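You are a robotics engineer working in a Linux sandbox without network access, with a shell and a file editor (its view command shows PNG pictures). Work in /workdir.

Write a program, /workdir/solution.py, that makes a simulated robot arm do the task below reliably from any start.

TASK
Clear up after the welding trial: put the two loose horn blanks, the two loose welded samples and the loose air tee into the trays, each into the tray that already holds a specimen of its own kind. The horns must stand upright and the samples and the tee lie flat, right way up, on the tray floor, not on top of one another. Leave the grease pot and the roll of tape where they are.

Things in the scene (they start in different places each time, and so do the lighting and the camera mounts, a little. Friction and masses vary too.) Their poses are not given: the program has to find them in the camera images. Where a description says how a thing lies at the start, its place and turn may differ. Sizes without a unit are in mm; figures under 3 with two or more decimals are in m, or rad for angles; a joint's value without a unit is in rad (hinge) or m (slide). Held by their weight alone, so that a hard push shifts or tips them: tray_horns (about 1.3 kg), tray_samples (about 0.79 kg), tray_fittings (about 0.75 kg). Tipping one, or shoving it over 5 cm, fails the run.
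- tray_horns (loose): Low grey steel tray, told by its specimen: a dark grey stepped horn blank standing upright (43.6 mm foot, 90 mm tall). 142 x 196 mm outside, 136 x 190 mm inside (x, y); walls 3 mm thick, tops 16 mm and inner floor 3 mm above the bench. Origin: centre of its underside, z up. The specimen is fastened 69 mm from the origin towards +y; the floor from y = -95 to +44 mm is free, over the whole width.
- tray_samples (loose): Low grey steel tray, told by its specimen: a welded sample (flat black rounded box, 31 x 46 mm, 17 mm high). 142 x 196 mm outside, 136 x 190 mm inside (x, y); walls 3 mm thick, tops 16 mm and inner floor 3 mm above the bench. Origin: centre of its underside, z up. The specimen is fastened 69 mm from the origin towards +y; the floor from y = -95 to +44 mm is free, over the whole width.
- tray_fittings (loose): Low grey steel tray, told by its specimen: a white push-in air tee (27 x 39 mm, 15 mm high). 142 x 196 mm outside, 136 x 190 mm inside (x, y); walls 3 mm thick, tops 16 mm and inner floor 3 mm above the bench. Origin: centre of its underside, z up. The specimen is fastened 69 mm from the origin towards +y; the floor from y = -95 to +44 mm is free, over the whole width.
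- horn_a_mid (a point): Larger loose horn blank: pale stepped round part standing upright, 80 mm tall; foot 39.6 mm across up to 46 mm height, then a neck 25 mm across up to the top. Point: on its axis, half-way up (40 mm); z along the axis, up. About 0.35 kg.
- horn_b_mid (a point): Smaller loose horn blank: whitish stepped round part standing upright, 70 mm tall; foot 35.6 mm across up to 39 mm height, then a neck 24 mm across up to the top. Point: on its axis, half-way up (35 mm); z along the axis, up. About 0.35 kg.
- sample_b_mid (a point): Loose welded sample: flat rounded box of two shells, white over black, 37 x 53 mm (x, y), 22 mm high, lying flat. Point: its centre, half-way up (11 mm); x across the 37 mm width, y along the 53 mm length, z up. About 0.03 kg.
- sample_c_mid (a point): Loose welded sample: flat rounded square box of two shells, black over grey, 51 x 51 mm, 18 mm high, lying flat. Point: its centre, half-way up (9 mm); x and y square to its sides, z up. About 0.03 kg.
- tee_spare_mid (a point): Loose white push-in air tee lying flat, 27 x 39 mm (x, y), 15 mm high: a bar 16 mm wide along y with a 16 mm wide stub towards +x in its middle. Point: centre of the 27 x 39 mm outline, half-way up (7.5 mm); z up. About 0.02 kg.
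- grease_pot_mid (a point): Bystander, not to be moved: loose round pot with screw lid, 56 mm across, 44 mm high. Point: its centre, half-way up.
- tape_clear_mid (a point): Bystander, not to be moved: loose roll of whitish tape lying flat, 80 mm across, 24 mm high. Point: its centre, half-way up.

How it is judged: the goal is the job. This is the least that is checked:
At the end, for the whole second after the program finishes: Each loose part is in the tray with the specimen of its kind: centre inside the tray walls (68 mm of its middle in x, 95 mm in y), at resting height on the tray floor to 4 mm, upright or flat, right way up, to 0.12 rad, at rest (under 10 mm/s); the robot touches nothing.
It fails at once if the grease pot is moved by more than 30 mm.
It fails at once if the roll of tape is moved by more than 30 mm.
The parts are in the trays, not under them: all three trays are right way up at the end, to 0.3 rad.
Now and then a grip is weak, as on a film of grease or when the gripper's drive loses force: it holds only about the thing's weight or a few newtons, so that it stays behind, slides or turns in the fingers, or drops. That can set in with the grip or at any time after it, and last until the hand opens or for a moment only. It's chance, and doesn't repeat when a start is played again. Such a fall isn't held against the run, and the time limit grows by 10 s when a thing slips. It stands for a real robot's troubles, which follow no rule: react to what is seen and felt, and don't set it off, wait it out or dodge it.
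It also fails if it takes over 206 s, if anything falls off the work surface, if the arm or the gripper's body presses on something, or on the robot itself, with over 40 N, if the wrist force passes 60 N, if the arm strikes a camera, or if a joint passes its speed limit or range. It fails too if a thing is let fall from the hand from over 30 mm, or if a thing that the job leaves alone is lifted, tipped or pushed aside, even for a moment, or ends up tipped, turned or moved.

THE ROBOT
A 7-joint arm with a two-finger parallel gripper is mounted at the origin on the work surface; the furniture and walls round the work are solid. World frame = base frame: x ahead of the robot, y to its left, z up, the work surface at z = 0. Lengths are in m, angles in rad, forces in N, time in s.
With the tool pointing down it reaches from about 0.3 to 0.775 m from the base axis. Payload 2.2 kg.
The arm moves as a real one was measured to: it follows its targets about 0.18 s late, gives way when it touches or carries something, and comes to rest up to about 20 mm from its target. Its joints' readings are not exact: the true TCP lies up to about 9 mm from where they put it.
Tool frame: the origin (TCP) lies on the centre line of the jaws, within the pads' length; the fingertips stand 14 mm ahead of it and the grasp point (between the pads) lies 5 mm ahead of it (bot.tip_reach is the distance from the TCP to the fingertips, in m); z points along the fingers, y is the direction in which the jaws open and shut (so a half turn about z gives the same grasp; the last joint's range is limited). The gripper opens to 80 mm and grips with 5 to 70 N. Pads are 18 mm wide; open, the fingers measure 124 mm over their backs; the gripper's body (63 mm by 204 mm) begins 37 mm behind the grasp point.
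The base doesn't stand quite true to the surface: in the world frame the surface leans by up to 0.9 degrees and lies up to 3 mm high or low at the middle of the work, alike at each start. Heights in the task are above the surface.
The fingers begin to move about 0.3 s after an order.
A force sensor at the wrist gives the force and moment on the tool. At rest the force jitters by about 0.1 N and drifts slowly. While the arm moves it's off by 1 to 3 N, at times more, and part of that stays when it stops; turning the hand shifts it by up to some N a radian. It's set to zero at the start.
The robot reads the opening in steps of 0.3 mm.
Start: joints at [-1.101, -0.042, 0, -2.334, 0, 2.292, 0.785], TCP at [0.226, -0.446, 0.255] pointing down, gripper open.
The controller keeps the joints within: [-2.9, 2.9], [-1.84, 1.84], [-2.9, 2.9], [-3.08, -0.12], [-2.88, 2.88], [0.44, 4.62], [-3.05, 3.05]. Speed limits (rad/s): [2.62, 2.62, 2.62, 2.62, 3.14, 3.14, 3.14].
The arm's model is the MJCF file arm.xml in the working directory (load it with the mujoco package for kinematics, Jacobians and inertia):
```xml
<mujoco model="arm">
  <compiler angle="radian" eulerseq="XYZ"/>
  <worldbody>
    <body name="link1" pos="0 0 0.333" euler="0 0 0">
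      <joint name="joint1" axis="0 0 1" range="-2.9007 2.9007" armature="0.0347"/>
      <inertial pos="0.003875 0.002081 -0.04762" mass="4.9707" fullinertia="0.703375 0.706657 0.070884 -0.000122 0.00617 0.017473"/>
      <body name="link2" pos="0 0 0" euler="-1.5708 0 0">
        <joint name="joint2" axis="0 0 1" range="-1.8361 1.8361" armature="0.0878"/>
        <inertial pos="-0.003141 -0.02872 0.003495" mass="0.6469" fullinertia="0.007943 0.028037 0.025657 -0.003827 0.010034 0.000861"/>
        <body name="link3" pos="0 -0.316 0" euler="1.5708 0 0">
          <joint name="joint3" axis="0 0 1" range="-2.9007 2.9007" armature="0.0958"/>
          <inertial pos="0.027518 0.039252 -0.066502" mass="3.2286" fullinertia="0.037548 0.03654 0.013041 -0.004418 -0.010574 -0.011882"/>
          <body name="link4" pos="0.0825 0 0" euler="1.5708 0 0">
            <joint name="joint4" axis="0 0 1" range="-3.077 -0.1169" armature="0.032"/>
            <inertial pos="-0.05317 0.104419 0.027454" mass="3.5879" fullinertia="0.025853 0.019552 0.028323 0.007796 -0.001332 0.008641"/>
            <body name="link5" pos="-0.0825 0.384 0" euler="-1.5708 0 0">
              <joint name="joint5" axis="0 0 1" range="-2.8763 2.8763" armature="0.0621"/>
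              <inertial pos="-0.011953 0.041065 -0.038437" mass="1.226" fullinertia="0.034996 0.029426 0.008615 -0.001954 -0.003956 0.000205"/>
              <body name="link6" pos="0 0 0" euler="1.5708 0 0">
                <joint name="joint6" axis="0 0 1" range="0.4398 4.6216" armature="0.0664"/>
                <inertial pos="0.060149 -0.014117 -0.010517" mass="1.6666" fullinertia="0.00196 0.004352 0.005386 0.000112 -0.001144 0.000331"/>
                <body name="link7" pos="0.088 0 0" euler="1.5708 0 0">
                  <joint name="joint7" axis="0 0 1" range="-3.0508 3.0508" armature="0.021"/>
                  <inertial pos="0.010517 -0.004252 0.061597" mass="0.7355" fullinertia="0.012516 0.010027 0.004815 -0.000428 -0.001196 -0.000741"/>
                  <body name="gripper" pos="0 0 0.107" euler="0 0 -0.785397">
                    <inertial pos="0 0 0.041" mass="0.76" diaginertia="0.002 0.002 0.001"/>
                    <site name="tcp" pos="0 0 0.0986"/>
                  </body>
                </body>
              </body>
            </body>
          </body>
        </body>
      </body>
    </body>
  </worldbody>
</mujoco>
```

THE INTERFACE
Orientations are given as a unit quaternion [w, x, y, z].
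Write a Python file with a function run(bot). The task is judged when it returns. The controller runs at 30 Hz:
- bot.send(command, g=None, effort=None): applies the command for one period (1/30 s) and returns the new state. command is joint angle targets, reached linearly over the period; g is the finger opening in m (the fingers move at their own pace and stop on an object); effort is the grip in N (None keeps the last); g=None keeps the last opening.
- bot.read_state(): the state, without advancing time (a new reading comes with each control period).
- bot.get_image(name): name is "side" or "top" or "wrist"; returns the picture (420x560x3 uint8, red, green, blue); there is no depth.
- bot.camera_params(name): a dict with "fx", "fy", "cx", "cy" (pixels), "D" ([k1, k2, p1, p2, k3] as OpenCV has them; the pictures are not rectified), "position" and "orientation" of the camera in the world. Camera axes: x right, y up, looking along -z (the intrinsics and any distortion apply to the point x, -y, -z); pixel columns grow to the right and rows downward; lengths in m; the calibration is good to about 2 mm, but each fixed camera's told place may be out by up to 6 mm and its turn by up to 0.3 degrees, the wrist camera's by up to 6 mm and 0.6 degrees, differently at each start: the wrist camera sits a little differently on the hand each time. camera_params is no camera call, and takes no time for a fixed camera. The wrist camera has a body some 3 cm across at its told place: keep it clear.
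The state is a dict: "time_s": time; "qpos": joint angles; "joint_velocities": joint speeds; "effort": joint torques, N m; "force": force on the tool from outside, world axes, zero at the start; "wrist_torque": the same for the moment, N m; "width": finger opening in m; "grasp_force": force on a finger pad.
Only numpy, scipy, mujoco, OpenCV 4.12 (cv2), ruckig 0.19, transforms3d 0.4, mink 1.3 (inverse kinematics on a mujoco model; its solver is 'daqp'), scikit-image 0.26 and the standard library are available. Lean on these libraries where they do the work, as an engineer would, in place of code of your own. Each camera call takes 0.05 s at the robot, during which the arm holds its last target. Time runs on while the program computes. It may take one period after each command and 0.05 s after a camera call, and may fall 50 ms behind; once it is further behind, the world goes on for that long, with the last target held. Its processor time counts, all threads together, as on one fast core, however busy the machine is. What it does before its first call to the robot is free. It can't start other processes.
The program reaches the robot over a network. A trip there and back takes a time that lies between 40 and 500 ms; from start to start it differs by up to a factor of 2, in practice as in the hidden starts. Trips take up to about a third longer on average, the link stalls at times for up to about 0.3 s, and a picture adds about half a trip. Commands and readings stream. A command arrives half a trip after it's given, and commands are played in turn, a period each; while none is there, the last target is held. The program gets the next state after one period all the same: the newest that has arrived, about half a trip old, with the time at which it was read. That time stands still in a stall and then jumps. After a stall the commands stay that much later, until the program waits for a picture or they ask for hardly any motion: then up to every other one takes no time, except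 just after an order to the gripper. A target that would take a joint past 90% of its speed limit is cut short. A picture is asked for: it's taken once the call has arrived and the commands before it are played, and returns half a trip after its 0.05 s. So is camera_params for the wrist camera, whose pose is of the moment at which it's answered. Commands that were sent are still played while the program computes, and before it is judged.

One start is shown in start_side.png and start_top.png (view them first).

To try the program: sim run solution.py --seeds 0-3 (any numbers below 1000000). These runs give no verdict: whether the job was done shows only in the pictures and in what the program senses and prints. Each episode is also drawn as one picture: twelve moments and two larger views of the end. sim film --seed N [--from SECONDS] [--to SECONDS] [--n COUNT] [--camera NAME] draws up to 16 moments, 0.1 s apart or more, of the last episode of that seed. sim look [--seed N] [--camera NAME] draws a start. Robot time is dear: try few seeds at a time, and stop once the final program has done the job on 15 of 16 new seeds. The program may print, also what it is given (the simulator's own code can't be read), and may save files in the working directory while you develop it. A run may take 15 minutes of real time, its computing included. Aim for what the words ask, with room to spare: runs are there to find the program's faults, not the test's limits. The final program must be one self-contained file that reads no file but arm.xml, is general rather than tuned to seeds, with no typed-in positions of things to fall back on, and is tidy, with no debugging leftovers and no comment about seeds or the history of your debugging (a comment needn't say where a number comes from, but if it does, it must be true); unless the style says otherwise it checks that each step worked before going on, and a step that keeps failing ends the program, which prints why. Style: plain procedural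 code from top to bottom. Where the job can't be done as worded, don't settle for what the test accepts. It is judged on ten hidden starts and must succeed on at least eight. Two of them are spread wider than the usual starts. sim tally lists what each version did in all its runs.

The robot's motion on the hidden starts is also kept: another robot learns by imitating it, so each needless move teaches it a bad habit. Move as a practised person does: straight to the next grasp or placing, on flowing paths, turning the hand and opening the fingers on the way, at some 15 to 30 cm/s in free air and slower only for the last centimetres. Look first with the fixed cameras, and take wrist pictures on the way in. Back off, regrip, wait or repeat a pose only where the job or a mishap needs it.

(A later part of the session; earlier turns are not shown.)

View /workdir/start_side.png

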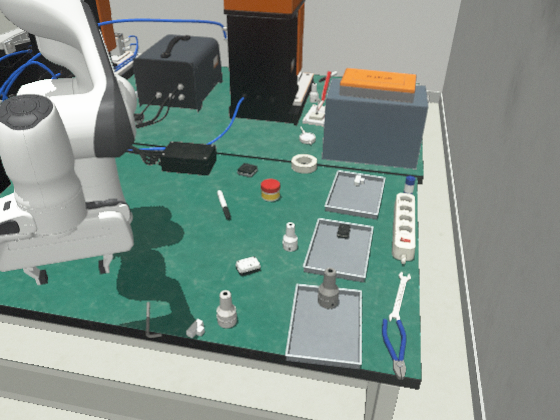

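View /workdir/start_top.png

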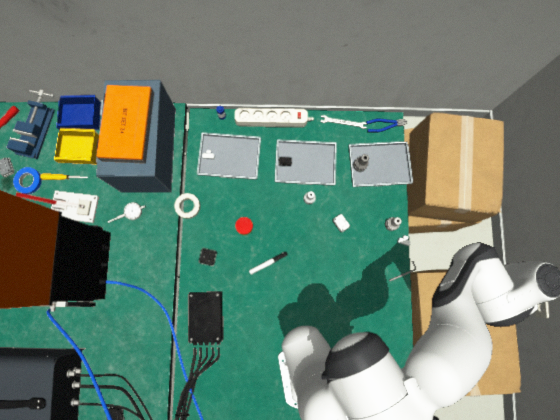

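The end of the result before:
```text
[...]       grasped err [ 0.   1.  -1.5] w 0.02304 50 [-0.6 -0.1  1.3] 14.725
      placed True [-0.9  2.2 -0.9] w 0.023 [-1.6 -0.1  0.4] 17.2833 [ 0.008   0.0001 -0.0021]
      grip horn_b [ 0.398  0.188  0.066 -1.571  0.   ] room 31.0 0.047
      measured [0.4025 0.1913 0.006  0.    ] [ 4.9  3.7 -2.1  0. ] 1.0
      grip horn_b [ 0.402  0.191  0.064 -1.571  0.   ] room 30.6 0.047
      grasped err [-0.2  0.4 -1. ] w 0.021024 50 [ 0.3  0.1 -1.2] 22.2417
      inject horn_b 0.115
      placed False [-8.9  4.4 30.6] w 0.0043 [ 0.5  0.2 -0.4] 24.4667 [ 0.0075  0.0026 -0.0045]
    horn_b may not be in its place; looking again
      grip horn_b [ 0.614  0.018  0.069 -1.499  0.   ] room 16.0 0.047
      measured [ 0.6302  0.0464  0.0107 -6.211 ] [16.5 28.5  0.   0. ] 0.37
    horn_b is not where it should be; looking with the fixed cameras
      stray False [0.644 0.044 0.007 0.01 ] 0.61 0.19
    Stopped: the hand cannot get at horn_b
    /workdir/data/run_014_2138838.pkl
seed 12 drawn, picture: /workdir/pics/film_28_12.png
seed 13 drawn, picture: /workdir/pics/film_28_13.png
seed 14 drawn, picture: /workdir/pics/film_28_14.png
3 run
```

```bash
cd /workdir; python dev/shots.py 16; python -c "
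import cv2,numpy as np
cv2.imwrite('dev/m2.png',np.vstack([cv2.imread(f'pics/film_28_{i}.png')[675:] for i in (12,13,14)]))"; sim film --seed 14 --from 23.6 --to 24.8 --n 12 --camera wrist
```

View /workdir/dev/m.png

View /workdir/dev/m2.png

```text
picture: /workdir/pics/part_0_14.png
```

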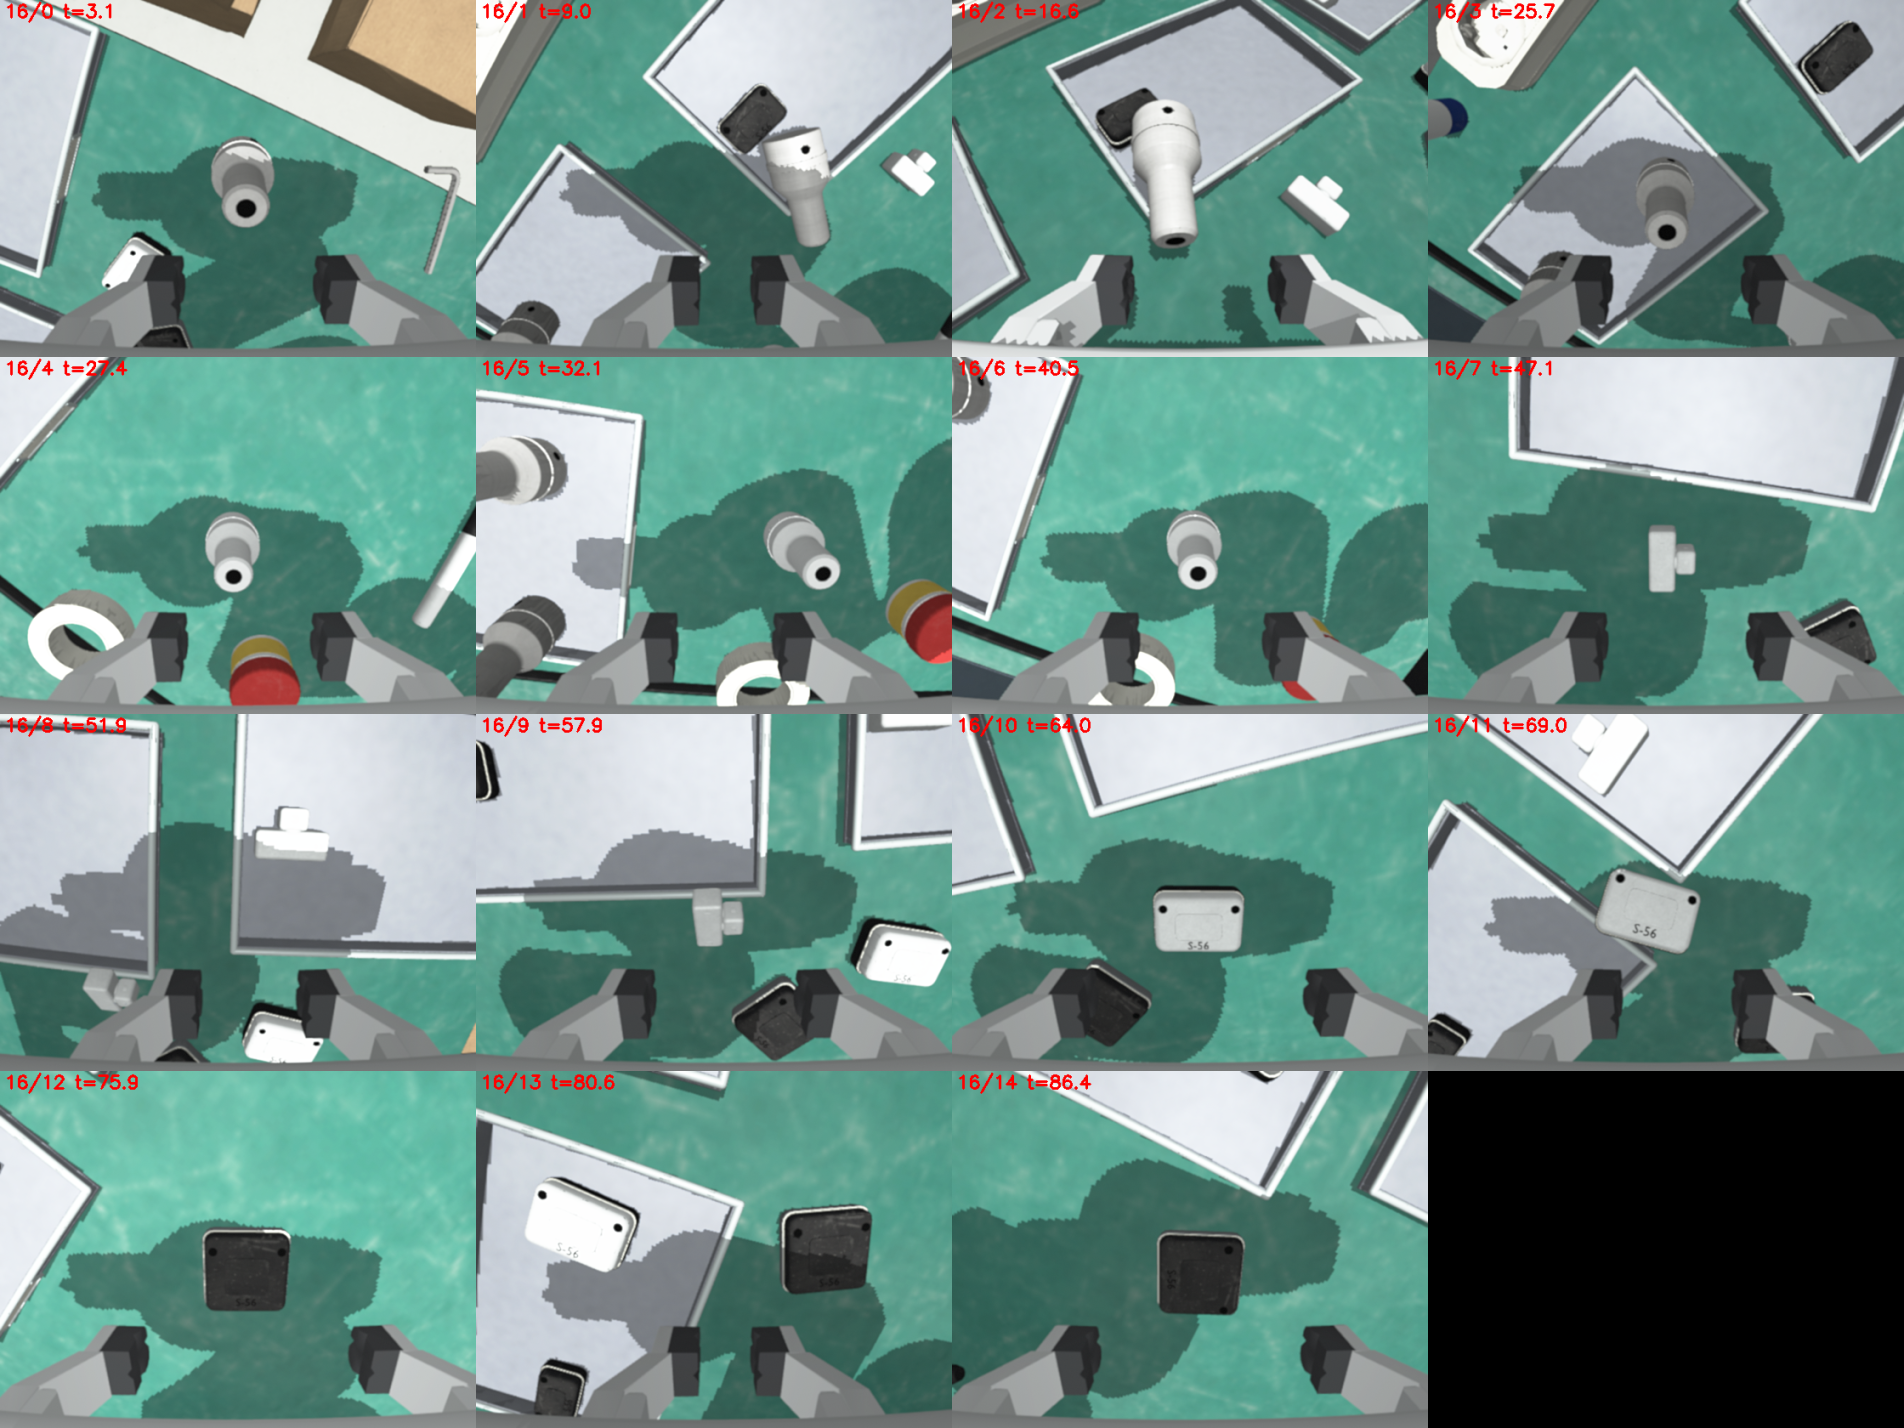

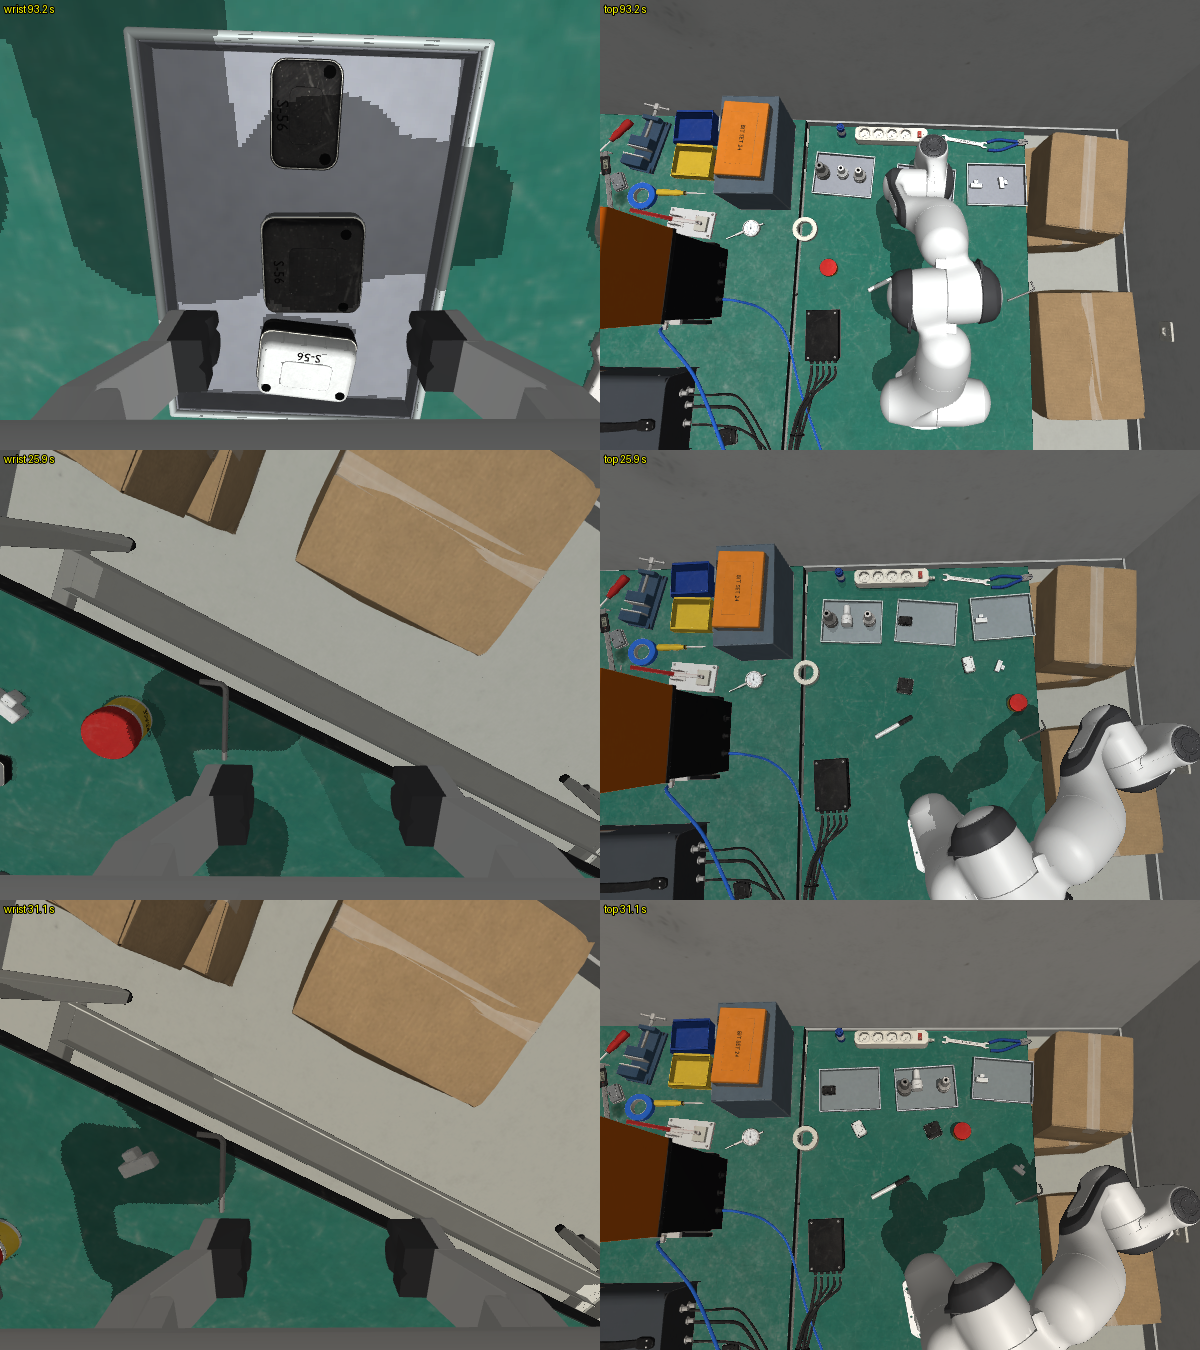

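```bash
cd /workdir; PYTHONPATH=dev python - <<'E'
from ed import *
rep("            if other.done:\n","            if other.measured and other is not part:\n")
rep("if len(arm.mount_errors) < 3:","""fingers_still = abs(arm.state["width"] - arm.opening) < 1.5 * MM
    if not arm.mount_errors or fingers_still and len(arm.mount_errors) < 3:""")
rep("(radius > 0.27)","(radius > 0.25)")
rep('''fingers open less widely."""''','''fingers open less widely. None if the hand cannot get at the part."""''')
between("    if not options:\n","def choose_clearing",'''    return min(options, key=lambda option: option[0], default=(0, None))[1]


''')
rep('''"""The hand's pose for laying a toppled horn where there is room to grip it at a slant."""''','''"""The hand's pose for setting a horn down in the open, with room to take it up again by its first grip."""''')
rep("spots[to_trays > 0]","spots[to_trays > 0.04]")
between("    fellows = [other","    yaws = tray[3]",'''    taken = sum(other is not part and box_distance(to_local(tray, other.pose[:2]), TRAY_HALF) < 0 for other in scene.parts)
    wanted = np.array(SLOTS[part.kind.tray][min(taken, 1)]) * MM
    spots = np.array([[x, y, TRAY_FLOOR + hold.setting[2]]
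                      for x in np.arange(-40, 41, 10) * MM for y in np.arange(-70, 25, 4) * MM])
''')
rep("NO_POSTS = np.empty((0, 4))\n",'''# Where in each tray its first and second part should go, in mm.
SLOTS = {"horns": [(30, -54), (-30, -54)], "samples": [(0, -58), (0, 3)], "fittings": [(0, -25), (0, -25)]}
''')
between("def measure","    print('  measured",'''def measure(view, kind, guess, reach, rise):
    """The pose of a part that lies within reach of the guess in a wrist picture, or None."""
    yaws = guess[3] + np.array([-0.25, 0, 0.25] if kind.period else [0])
    pose = fit_closely(view, kind, search([view], kind.shape, guess + [0, 0, rise, 0], reach, 1.5 * MM, yaws, rise)[0])
''')
rep("part.pose, reach)\n","part.pose, reach, 6 * MM * part.measured)\n")
rep('''def approach(arm, scene, part):''','''def approach(arm, scene, part, hold):''')
rep('''on the way."""
    hold = choose_grip(arm, scene, part)
''','''on the way."""
''')
rep('''        if abs(arm.state["width"] - width) < MM:
            held.append(arm.state)
''','''        states.append(arm.state)
''')
rep('''width, held = arm.state["width"], [arm.state]''','''width, states = arm.state["width"], [arm.state]''')
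rep("for state in held[len(held) // 2:]","for state in states[len(states) // 2:]")
rep('''    return (True, arm.state) if arrived and not slipped(arm) else (False, held[-1])
''','''    if arrived and not slipped(arm):
        return True, arm.state
    return False, list(itertools.takewhile(lambda state: abs(state["width"] - width) < 1.5 * MM, states))[-1]
''')
between("def place(","    for _ in range(MAX_TRIES):",'''def place(arm, scene, part, hold, goal):
    """Put the held part down at the goal. Return whether all felt as it should; if not, the
    part's pose is where to look for it."""
    gripped_at = tcp(arm)[2] - part.pose[2]
''')
rep("cannot be carried to its tray","cannot be carried to its place")
between("    as_found = part.kind","    if not arrived:\n        return False",'''    if hold.hand[4]:
        part.kind = KINDS[part.name]
    part.pose = np.r_[xy, floor_height(scene, xy), yaw]
''')
rep('''if not as_found or abs(state["width"] - gripped_width) > 1.3 * MM or''','''if hold.hand[4] or abs(state["width"] - hold.span) > 1.6 * MM or''')
rep("note_height(scene, xy, floor - TRAY_FLOOR)","note_height(scene, xy, floor - part.pose[2] + bench_height(scene, xy))")
between("def put_away",None,'''def make_way(arm, scene, part):
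    """Move the horn that keeps the hand from a part out into the open."""
    for other in scene.parts:
        if other is not part and other.kind.tray == "horns" and distance(other.pose, part.pose) < 0.13:
            hold = choose_grip(arm, scene, other)
            if hold:
                approach(arm, scene, other, hold)
                other.done = False
                if look(arm, scene, other, 30 * MM) and (hold := choose_grip(arm, scene, other)):
                    if grasp(arm, scene, other, hold):
                        place(arm, scene, other, hold, choose_clearing(arm, scene, other, hold))
                return
    raise Stop(f"the hand cannot get at {part.name}")


def put_away(arm, scene, part):
    just_found = False
    for _ in range(MAX_TRIES):
        hold = choose_grip(arm, scene, part)
        if not hold:
            make_way(arm, scene, part)
            continue
        approach(arm, scene, part, hold)

        # What the fixed cameras have just found is there, even if too faint for the wrist camera.
        if not look(arm, scene, part, 15 * MM if just_found else 30 * MM) and not just_found:
            print(f"{part.name} is not where it should be; looking with the fixed cameras")
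            step_aside(arm, scene)
            find_stray(arm.bot, scene, part)
            just_found = part.measured = True
            if not lies_in_its_tray(scene, part) or choose_grip(arm, scene, part):
                continue
        just_found = False
        if lies_in_its_tray(scene, part):
            return

        hold = choose_grip(arm, scene, part)
        if not (hold and grasp(arm, scene, part, hold)):
            print(f"{part.name} was not gripped; trying again")
            continue
        print('  grip', part.name, np.round(hold.pose, 3), 'room', round(hold.room * 1e3, 1), round(hold.opening, 3))
        if part.kind is not KINDS[part.name] and not hold.hand[4]:
            place(arm, scene, part, hold, choose_clearing(arm, scene, part, hold))
            continue
        if place(arm, scene, part, hold, choose_place(arm, scene, part, hold)):
            return
        print(f"{part.name} may not be in its place; looking again")
        for other in scene.parts:
            other.done = other.done and distance(other.pose, part.pose) > 0.09
    raise Stop(f"{part.name} is still not in its tray after {MAX_TRIES} tries")


def run(bot):
    try:
        scene = survey(bot)
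        arm = start_arm(bot)
        # The tall horns go first, so that the hand has room to come down on the flat parts.
        while waiting := [part for part in scene.parts if not part.done]:
            part = min(waiting, key=lambda part: (part.kind.tray != "horns", distance(part.pose, arm.pose)))
            put_away(arm, scene, part)
            part.done = True
        bars, posts, clear = hand_bars(arm.opening), obstacles(scene), arm.pose.copy()
        clear[2] = max(clear[2], needed_height(clear[None], bars, posts)[0] + ROOM)
        follow(arm, [*plan(arm.pose, clear, bars, posts), clear, clear])
        print("All five parts are in their trays.")
    except Stop as reason:
        print("Stopped:", reason)
''')
rep("def posts_at(","def distance(pose, other):\n    return np.linalg.norm(pose[:2] - other[:2])\n\n\ndef posts_at(")
rep("np.arange(0.52, 0.80, 0.02)])","np.arange(0.52, 0.80, 0.02)]\n                       + [[0.19, y, 0.01, 0.05] for y in np.arange(0.26, 0.42, 0.02)])")
rep('''fittings line the back of the bench, and
# tall equipment stands beyond its left end.''','''fittings line the back of the bench, and
# equipment stands along its left side.''')
save()
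E
sed -i 's/lambda v,k,g,r:g.copy()/lambda v,k,g,*r:g.copy()/' dev/fake.py; sed -i 's/g,.03)/g,.03,0)/' dev/t4.py; OMP_NUM_THREADS=1 python dev/fake.py 0 2 3| grep -v -e placed -e grasped;  python dev/wrap.py dev/inject.py && sim run dev/logged.py --seeds 13-16 > dev/out.txt; grep -v  -e '  place \[' dev/out.txt | uniq | cut -c1-140
```

```text
  grip horn_a [ 0.466  0.047  0.065 -1.178  0.   ] room 63.8 0.049
  place [ 0.633  0.239  0.068 -0.898  0.   ] [ 0.03  -0.054] room 18.4
  grip horn_b [ 0.461  0.192  0.058 -0.785  0.   ] room 37.2 0.047
  place [ 0.573  0.238  0.06  -0.113  0.   ] [-0.03  -0.062] room 15.2
  grip sample_c [ 0.497 -0.096  0.018  0.225  0.   ] room 34.4 0.077
  place [ 0.652 -0.048  0.021  1.611  0.   ] [-0.    -0.054] room 12.8
  grip tee [ 0.446 -0.262  0.019  2.271  0.   ] room 28.3 0.053
  place [ 0.637 -0.264  0.022  3.033  0.   ] [ 0.    -0.026] room 25.5
  grip sample_b [ 0.344 -0.277  0.019  2.97   0.   ] room 1000.0 0.063
  place [0.649 0.016 0.021 1.611 0.   ] [-0.    0.01] room 9.5
All five parts are in their trays.
T 26.46666666666714 cpu 0.86974073 vmax 0.27803137345201157 qd [0.68 1.34 0.21 1.41 0.21 1.03 1.51]
  grip horn_a [ 0.493 -0.277  0.065 -1.178  0.   ] room 34.7 0.049
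  place [ 0.656 -0.293  0.068 -0.875  0.   ] [ 0.03  -0.054] room 18.4
  grip horn_b [ 0.395  0.388  0.058 -0.785  0.   ] room 20.1 0.047
  place [ 0.595 -0.296  0.06  -0.09   0.   ] [-0.03  -0.062] room 15.2
  grip sample_b [ 0.421 -0.23   0.018  0.05   0.   ] room 60.8 0.079
  place [ 0.559 -0.032  0.021  1.479  0.   ] [ 0.    -0.058] room 11.5
  grip tee [0.441 0.025 0.018 2.025 0.   ] room 6.7 0.065
  place [0.648 0.239 0.021 1.506 0.   ] [-0.    -0.026] room 18.6
  grip sample_c [0.358 0.28  0.019 1.746 0.   ] room 54.0 0.077
  place [0.564 0.028 0.021 1.479 0.   ] [0.    0.002] room 12.6
All five parts are in their trays.
T 28.566666666667246 cpu 0.83795431 vmax 0.2829637017828373 qd [0.53 1.22 0.2  1.34 0.23 0.9  1.16]
  grip horn_b [ 0.425 -0.259  0.058 -1.178  0.   ] room 29.0 0.047
  place [ 0.671 -0.027  0.061 -1.544  0.   ] [ 0.03  -0.054] room 20.4
  grip horn_a [ 0.49  -0.135  0.065 -1.571  0.   ] room 35.0 0.049
  place [ 0.611 -0.029  0.067 -0.758  0.   ] [-0.03  -0.054] room 18.4
  grip sample_c [ 0.456  0.132  0.018 -0.746  0.   ] room 14.0 0.077
  place [ 0.651  0.229  0.02  -1.638  0.   ] [ 0.    -0.054] room 12.8
  grip sample_b [ 0.387  0.298  0.018 -0.567  0.   ] room 26.6 0.079
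  place [ 0.655  0.285  0.021 -1.638  0.   ] [0.    0.002] room 11.6
  grip tee [ 0.448 -0.2    0.018 -2.466  0.   ] room 34.6 0.053
  place [ 0.622 -0.269  0.021 -1.578  0.   ] [ 0.    -0.026] room 24.6
All five parts are in their trays.
T 25.6666666666671 cpu 0.8191324500000001 vmax 0.3094853411630726 qd [0.56 1.35 0.21 1.47 0.24 0.94 1.37]
seed 13: ran (53.61 s, 1.32 s of it while the program computed)
  peaks (forces smoothed over 0.04 s; joint_speed as a share of its limit): {'wrist_N': 28.01, 'joint_speed': 0.89}
  printed:
      measured [0.4898 0.172  0.0069 0.    ] [ 3.1 -3.2  6.9  0. ] 1.0
      grasped err [-0.4  0.6 -1.4] w 0.02304 50 [-0.4  0.1  0.3] 5.8167
      grip horn_a [ 0.49   0.172  0.072 -1.178  0.   ] room 39.9 0.049
      inject horn_a 0.172
      placed False [-128.2  -20.6   37.1] w 0.0043 [-1.4  0.2  0.5] 7.25 [ 0.0065 -0.      0.0011]
    horn_a may not be in its place; looking again
      measured [ 5.1130e-01  1.8630e-01  3.0000e-03 -6.1745e+00] [-35.6   3.1  -3.7   0. ] 0.32
    horn_a is not where it should be; looking with the fixed cameras
      stray False [6.740e-01 1.760e-01 5.000e-03 5.987e+00] 0.55 0.06
      measured [6.7370e-01 1.8090e-01 4.1000e-03 6.2372e+00] [-1.0e-01  4.5e+00 -5.6e+00  2.5e+02] 0.5
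      grasped err [ 0.1  1.5 -2. ] w 0.032832 59 [ 0.5 -0.3  0.1] 19.35
    horn_a was not gripped; trying again
      measured [0.6705 0.1788 0.0221 6.0229] [-3.2  2.4 12.4 35.7] 0.72
      grasped err [ 0.   0.8 -2.7] w 0.033120000000000004 69 [ 0.1 -0.3 -0.2] 22.8
    horn_a was not gripped; trying again
      measured [0.6682 0.1795 0.0212 6.021 ] [-2.3  0.7 -0.9 -1.9] 0.75
      grasped err [-0.1  0.7 -2.2] w 0.033696000000000004 69 [ 0.  -0.8  0.2] 26.25
      grip horn_a [ 0.655  0.183  0.049 -0.262  0.   ] room 12.2 0.065
      placed True [1.2 1.4 8.8] w 0.0331 [-1.4 -1.5  5.4] 28.6833 [ 0.0065 -0.      0.0011]
      measured [ 0.4223  0.2732  0.008  -0.7671] [-13.7   5.3   1.1  20.6] 1.0
      grasped err [ 0.2  0.1 -2.3] w 0.023616 70 [ 0.5 -0.3 -0.6] 35.2417
      grip horn_a [ 0.437  0.259  0.03   2.374 -0.785] room 25.3 0.051
      placed True [-34.2   0.   -1.1] w 0.0236 [ 1.7  1.9 12.6] 38.1083 [ 0.0065 -0.      0.0011]
    horn_a may not be in its place; looking again
      measured [0.6144 0.1991 0.0183 2.4595] [-26.5  -4.7   8.6   0. ] 0.34
    horn_a is not where it should be; looking with the fixed cameras
      stray False [0.607 0.153 0.006 3.204] 0.51 0.04
      measured [0.5983 0.1545 0.0164 3.1122] [ -8.9   1.7   9.7 -91.8] 0.4
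      grasped err [ 2.8 -3.3  0.8] w 0.019008 0 [ 0.1 -0.2 -0.6] 51.4667
    horn_a was not gripped; trying again
    Stopped: horn_a is still not in its tray after 8 tries
    /workdir/data/run_018_2379374.pkl
seed 14: stopped at 25.26 s: the program stopped with an error, or used up its computing time (25.26 s, 0.92 s of it while the program compu
  peaks (forces smoothed over 0.04 s; joint_speed as a share of its limit): {'wrist_N': 5.68, 'joint_speed': 0.89}
  printed:
    Traceback (most recent call last):
      File "/workdir/dev/logged.py", line 1062, in run
        try: _run(_B(bot))
             ~~~~^^^^^^^^^
      File "/workdir/dev/logged.py", line 1034, in run
        put_away(arm, scene, part)
        ~~~~~~~~^^^^^^^^^^^^^^^^^^
      File "/workdir/dev/logged.py", line 1019, in put_away
        if place(arm, scene, part, hold, choose_place(arm, scene, part, hold)):
           ~~~~~^^^^^^^^^^^^^^^^^^^^^^^^^^^^^^^^^^^^^^^^^^^^^^^^^^^^^^^^^^^^^^
      File "/workdir/dev/logged.py", line 950, in place
        arrived, state = carry(arm, scene, part, hold, goal)
                         ~~~~~^^^^^^^^^^^^^^^^^^^^^^^^^^^^^^
      File "/workdir/dev/logged.py", line 1073, in carry
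        r=_carry(arm,scene,part,hold,goal); INJ['plan']=None; return r
      File "/workdir/dev/logged.py", line 933, in carry
        last = np.flatnonzero(path[:, 2] > goal[2] + 30 * MM)[-1]
               ~~~~~~~~~~~~~~~~~~~~~~~~~~~~~~~~~~~~~~~~~~~~~~^^^^
    IndexError: index -1 is out of bounds for axis 0 with size 0
      measured [ 0.5151 -0.2653  0.009   0.    ] [  5.8 -11.1   9.    0. ] 1.0
      grasped err [-0.1  0.9 -1.4] w 0.02304 50 [-0.5  0.5  0.7] 5.0167
      grip horn_a [ 0.515 -0.265  0.074 -1.178  0.   ] room 35.1 0.049
      inject horn_a 0.082
      placed False [-20.3 -31.2  34.3] w 0.0043 [-0.   0.3 -0.4] 7.375 [ 0.0082  0.0001 -0.0022]
    horn_a may not be in its place; looking again
      measured [ 0.6087 -0.0697  0.0183 -6.5569] [-25.2   3.5   6.9   0. ] 0.34
    horn_a is not where it should be; looking with the fixed cameras
      stray False [0.648 0.031 0.006 1.329] 0.69 0.1
      measured [ 0.6491  0.0268 -0.0016  1.3588] [  0.9  -4.3 -12.7  30.3] 0.84
      grasped err [-0.7  0.5 -2.7] w 0.038016 70 [-0.3  0.4 -0. ] 17.2
      grip horn_a [ 0.645  0.008  0.039 -1.783  0.   ] room 4.4 0.051
      placed True [ 0.9  0.1 -3.3] w 0.038 [-1.6  0.9  2.8] 20.6667 [ 0.0082  0.0001 -0.0022]
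      measured [ 4.089e-01  5.600e-02  2.200e-03 -2.334e+00] [-7.3 -6.8 -5.8 20.7] 1.0
      grasped err [1.1 0.8 0.4] w 0.022464 36 [0.4 0.1 0.2] 25.175
      grip horn_a [ 0.393  0.039  0.031  0.808 -0.785] room 16.9 0.051
    /workdir/data/run_017_2138838.pkl
seed 15: ran (88.05 s, 0.98 s of it while the program computed)
  peaks (forces smoothed over 0.04 s; joint_speed as a share of its limit): {'wrist_N': 7.61, 'joint_speed': 0.81}
  printed:
      measured [ 0.3869 -0.3185  0.0084  0.    ] [ 3.3 -9.5  8.4  0. ] 0.99
      grasped err [ 0.4  0.3 -0.7] w 0.021312 50 [0.1 0.2 0.2] 4.425
      grip horn_b [ 0.387 -0.318  0.066 -1.178  0.   ] room 74.4 0.047
      inject horn_b 0.287
      placed False [-264.2  -27.4   31.8] w 0.0006 [-0.   0.2 -0.3] 5.7333 [ 0.0074 -0.0006 -0.0024]
    horn_b may not be in its place; looking again
      measured [ 0.4128 -0.3169  0.008  -6.2676] [11.4  0.7 -0.2  0. ] 1.0
      grasped err [ 0.   0.8 -0.7] w 0.0216 46 [-0.9 -0.1  0.3] 8.9083
      grip horn_b [ 0.413 -0.317  0.066 -1.162  0.   ] room 74.3 0.047
      placed True [ 0.3  1.2 -0. ] w 0.0213 [-5.   2.1 19.2] 11.475 [ 0.0074 -0.0006 -0.0024]
      measured [0.4013 0.2836 0.004  0.    ] [ 3.4  6.7 -3.   0. ] 0.97
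      grasped err [ 0.1  0.3 -1.2] w 0.02304 50 [-1.  -1.1  1.4] 17.3583
      grip horn_a [ 0.401  0.284  0.069 -0.785  0.   ] room 19.7 0.049
      inject horn_a 0.244
      placed False [-69.3 193.2  35.8] w 0.0006 [-0.2  0.6  0.7] 20.525 [ 0.0062  0.001  -0.0067]
    horn_a may not be in its place; looking again
      measured [ 0.5458 -0.1002  0.017  -6.3477] [  8.6 -10.3  10.1   0. ] 0.45
    horn_a is not where it should be; looking with the fixed cameras
      stray False [ 0.617 -0.116  0.008  4.858] 0.78 0.16
      measured [ 0.6178 -0.1222  0.0054  4.7797] [  0.7  -5.9  -1.7 -78.8] 0.86
      grasped err [-0.1  1.1 -2. ] w 0.038304 51 [-1.1  0.8  2.8] 29.7417
      grip horn_a [ 0.617 -0.107  0.035  1.638  0.   ] room 4.4 0.065
      placed True [-0.   1.3  1.7] w 0.0374 [-2.5 -2.4  3.7] 32.4583 [ 0.0062  0.001  -0.0067]
      measured [ 0.4103  0.0938 -0.003  -1.5618] [  3.5 -11.4  -8.4   9.8] 1.0
      grasped err [ 0.3 -0.2 -0.3] w 0.020448 68 [-1.6 -0.7  0.5] 36.8083
      grip horn_a [ 0.41   0.069  0.03   1.58  -0.785] room 19.8 0.051
      placed True [2.2 1.9 4.8] w 0.0202 [-1.5  0.7  3.8] 40.3667 [ 0.0072 -0.0003 -0.0049]
    horn_a may not be in its place; looking again
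      measured [ 0.5991 -0.3021  0.0078  1.4632] [  0.7 -17.9  -3.8   0. ] 0.83
      measured [ 0.6678 -0.2889  0.0128 -5.9884] [2.  0.  1.9 0. ] 0.82
      measured [ 0.525  -0.086   0.0076  1.0325] [   1.8   -1.2   -0.  -105.5] 1.0
      grasped err [ 0.5  1.4 -1.1] w 0.050976 25 [-0.2  0.   0.1] 48.5417
      grip sample_c [ 0.525 -0.086  0.026 -0.538  0.   ] room 30.7 0.077
      inject sample_c 0.16
      placed False [  -6.4 -103.3   36.5] w 0.0055 [ 0.  -0.1  0.2] 50.7417 [ 0.0072 -0.0003 -0.0049]
    sample_c may not be in its place; looking again
      measured [0.5473 0.139  0.0072 0.4578] [  8.1  22.1   0.6 133.7] 0.98
      grasped err [-0.2  0.7 -1.7] w 0.050976 25 [ 0.2  0.1 -0. ] 55.5
      grip sample_c [ 0.547  0.139  0.025 -1.113  0.   ] room 2.4 0.077
      placed True [-0.5  0.4 -1. ] w 0.051 [-4.1 -1.8 13.7] 57.325 [ 0.0072 -0.0003 -0.0049]
      measured [ 0.4291 -0.021   0.0066  1.782 ] [ 1.8  0.5 -0.7 -6. ] 1.0
      grasped err [ 0.2  0.  -0.6] w 0.052992000000000004 25 [-0.6  0.   2. ] 61.5083
      grip sample_b [ 0.429 -0.021  0.026 -1.36   0.   ] room 49.3 0.079
      inject sample_b 0.201
      placed False [ -54.  -138.    41.1] w 0.0043 [ 0.2 -0.2  0.1] 63.575 [ 0.0072  0.0004 -0.0045]
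    sample_b may not be in its place; looking again
      measured [ 0.5081  0.1569  0.0052 -4.6845] [ 14.1  18.7  -1.3 -51. ] 0.9
      grasped err [-0.2  0.5 -1.5] w 0.052992000000000004 25 [-0.1 -0.3  0.3] 66.8333
      grip sample_b [ 0.508  0.156  0.025 -1.543  0.   ] room 7.3 0.079
      placed False [ -38.5 -119.    14.7] w 0.0032 [-0.1  0.4  1. ] 67.6667 [ 0.0072  0.0004 -0.0045]
    sample_b may not be in its place; looking again
      measured [ 0.5089  0.1569  0.0048 -4.6822] [-0.7 -0.3 -1.7  0. ] 0.98
      grasped err [-0.1  0.1 -1.7] w 0.052992000000000004 25 [-0.1 -0.1  0.3] 71.025
      grip sample_b [ 0.509  0.156  0.025 -1.541  0.   ] room 7.0 0.079
      placed True [ 0.2  0.4 -1. ] w 0.053 [-1.6 -0.7  6.4] 73.125 [ 0.0072  0.0004 -0.0045]
      measured [ 0.5467  0.2201  0.0129 -0.0335] [ 1.6 -0.5  3.8  0. ] 0.77
      measured [ 0.4345 -0.1231  0.006   0.3041] [  0.2   0.7  -1.7 -33.9] 0.98
      grasped err [ 0.2  0.3 -0.5] w 0.027072000000000002 25 [0.1 0.1 0.3] 78.8917
      grip tee [ 0.435 -0.124  0.026 -1.267  0.   ] room 44.6 0.053
      inject tee 0.282
      placed False [-192.8 -131.4   32.5] w 0.0029 [-1.2  0.3  0.1] 80.1917 [ 0.0071  0.0017 -0.0036]
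    tee may not be in its place; looking again
      measured [ 0.4764 -0.1121  0.007   0.1935] [ 18.9  -3.4  -0.4 -87.8] 1.0
      grasped err [-0.2 -0.2 -0.9] w 0.027072000000000002 25 [-0.4 -0.1  0.9] 83.3917
      grip tee [ 0.476 -0.112  0.026 -1.377  0.   ] room 33.8 0.053
      placed True [-0.5  0.7 -0.5] w 0.0271 [-6.3 -1.9 19.6] 85.3667 [ 0.0071  0.0017 -0.0036]
    All five parts are in their trays.
    /workdir/data/run_020_2176426.pkl
seed 16: ran (65.38 s, 0.56 s of it while the program computed)
  peaks (forces smoothed over 0.04 s; joint_speed as a share of its limit): {'wrist_N': 8.12, 'joint_speed': 0.46}
  printed:
      measured [ 0.4303 -0.1464  0.0094  0.    ] [5.9 0.3 9.4 0. ] 1.0
      grasped err [-0.1  0.6 -0.5] w 0.021024 50 [-0.2 -0.6 -0.3] 4.925
      grip horn_b [ 0.43  -0.146  0.067 -1.178  0.   ] room 29.0 0.047
      inject horn_b 0.448
      placed False [-232.  -349.5   34.6] w 0.0009 [-0.2  0.3  0.5] 6.275 [ 0.0089 -0.0004 -0.0013]
    horn_b may not be in its place; looking again
      measured [ 0.4427 -0.1252  0.0126 -6.2663] [1.8 4.  3.6 0. ] 1.0
      grasped err [-0.   0.6 -0.5] w 0.021024 50 [-0.3 -0.6  0.4] 9.6
      grip horn_b [ 0.442 -0.124  0.067 -1.161  0.   ] room 37.0 0.047
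      placed True [-1.3  0.9  0.5] w 0.021 [-3.2 -2.9  8.5] 12.7083 [ 0.0089 -0.0004 -0.0013]
      measured [0.4564 0.183  0.0063 0.    ] [ 1.9  3.6 -3.   0. ] 1.0
      grasped err [-0.   0.3 -1.2] w 0.02304 34 [ 0.7  0.2 -1.1] 16.9083
      grip horn_a [ 0.457  0.183  0.073 -0.785  0.   ] room 45.5 0.049
      inject horn_a 0.122
      placed False [-74.7 -19.2  37.7] w 0.0052 [ 0.5 -0.   0.4] 18.5083 [ 0.0085  0.0047 -0.004 ]
    horn_a may not be in its place; looking again
      measured [ 5.5070e-01  2.0930e-01  5.8000e-03 -6.3005e+00] [10.2  3.  -2.1  0. ] 0.97
      grasped err [-0.8  2.  -1.9] w 0.02304 42 [ 0.8  0.8 -1.5] 21.4833
      grip horn_a [ 0.551  0.209  0.073 -0.803  0.   ] room 31.3 0.049
      placed True [ 0.9  1.1 -1.9] w 0.0228 [-0.7 -0.5  2. ] 23.4833 [ 0.0085  0.0047 -0.004 ]
      measured [0.4263 0.2713 0.007  0.073 ] [ -0.1   0.3  -0.  -15. ] 1.0
      grasped err [-0.1  0.3 -1.6] w 0.037152 25 [-0.9 -0.6  2.7] 27.6167
      grip sample_b [ 0.426  0.271  0.026 -1.498  0.   ] room 33.2 0.063
      inject sample_b 0.358
      placed False [-180.1  264.2   34.2] w 0.0058 [ 0.3  0.2 -1. ] 29.0083 [ 0.0085  0.0046 -0.0041]
    sample_b may not be in its place; looking again
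      measured [0.4674 0.2281 0.0067 0.0647] [ 18.8 -13.8  -0.5  -7. ] 1.0
      grasped err [-0.3  0.6 -1.5] w 0.037152 25 [-0.3 -0.2  0.3] 32.325
      grip sample_b [ 0.467  0.228  0.026 -1.506  0.   ] room 27.5 0.063
      placed True [-0.5  0.9 -2.7] w 0.0372 [-4.   1.1 11.2] 34.7333 [ 0.0085  0.0046 -0.0041]
      measured [ 0.4853 -0.1765  0.0065  3.1574] [ -0.9   1.9  -2.1 -29.5] 0.98
      grasped err [-0.4 -0.2 -1.3] w 0.027072000000000002 25 [-0.1 -0.  -0.1] 39.0083
      grip tee [ 0.485 -0.177  0.026 -1.555  0.   ] room 28.0 0.053
      inject tee 0.164
      placed False [-115.1   68.1   34.9] w 0.0049 [ 0.2 -0.4 -0.1] 40.4083 [ 0.0077  0.0034 -0.0006]
    tee may not be in its place; looking again
      measured [ 0.5445 -0.2189  0.008  -2.939 ] [ 2.160e+01 -2.220e+01  1.000e-01  1.824e+02] 1.0
      blocked [ 0.5505125  -0.21689313  0.03525162] [ 0.54990874 -0.21784897  0.02645738  0.20255095  0.        ]
    tee was not gripped; trying again
      measured [ 0.5456 -0.2185  0.0085 -2.9372] [1.1 0.5 0.5 1.8] 0.95
      blocked [ 0.5509906 -0.2172211  0.0353127] [ 0.55072013 -0.21740305  0.02646067  0.20435095  0.        ]
    tee was not gripped; trying again
      measured [ 0.545  -0.2186  0.0072 -2.939 ] [-0.3 -0.1 -0.8 -1.8] 0.98
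      blocked [ 0.55099422 -0.21722376  0.03513963] [ 0.55072123 -0.21741297  0.02645872  0.20255095  0.        ]
    tee was not gripped; trying again
      measured [ 0.5451 -0.2186  0.0074 -2.939 ] [-0.3 -0.1 -0.6  0. ] 0.97
      blocked [ 0.55096046 -0.2172157   0.03503575] [ 0.55072135 -0.21741294  0.02645899  0.20255095  0.        ]
    tee was not gripped; trying again
      measured [ 0.5449 -0.2186  0.007  -2.939 ] [-0.4 -0.  -0.9  0. ] 0.97
      blocked [ 0.5510935  -0.21726571  0.03454467] [ 0.55072108 -0.21735336  0.02645839  0.20255095  0.        ]
    tee was not gripped; trying again
      measured [ 0.5448 -0.2186  0.0068 -2.939 ] [-0.5 -0.1 -1.1  0. ] 0.97
      blocked [ 0.5509731  -0.21721759  0.03421408] [ 0.55072094 -0.21735339  0.02645809  0.20255095  0.        ]
    tee was not gripped; trying again
      measured [ 0.5449 -0.2186  0.007  -2.939 ] [-0.4 -0.2 -0.9  0. ] 0.97
      blocked [ 0.55089622 -0.21718642  0.03377307] [ 0.5507211  -0.21741301  0.02645844  0.20255095  0.        ]
    tee was not gripped; trying again
    Stopped: tee is still not in its tray after 8 tries
    /workdir/data/run_019_2117397.pkl
seed 13 drawn, picture: /workdir/pics/film_32_13.png
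seed 14 drawn, picture: /workdir/pics/film_32_14.png
seed 15 drawn, picture: /workdir/pics/film_32_15.png
seed 16 drawn, picture: /workdir/pics/film_32_16.png
4 run
```

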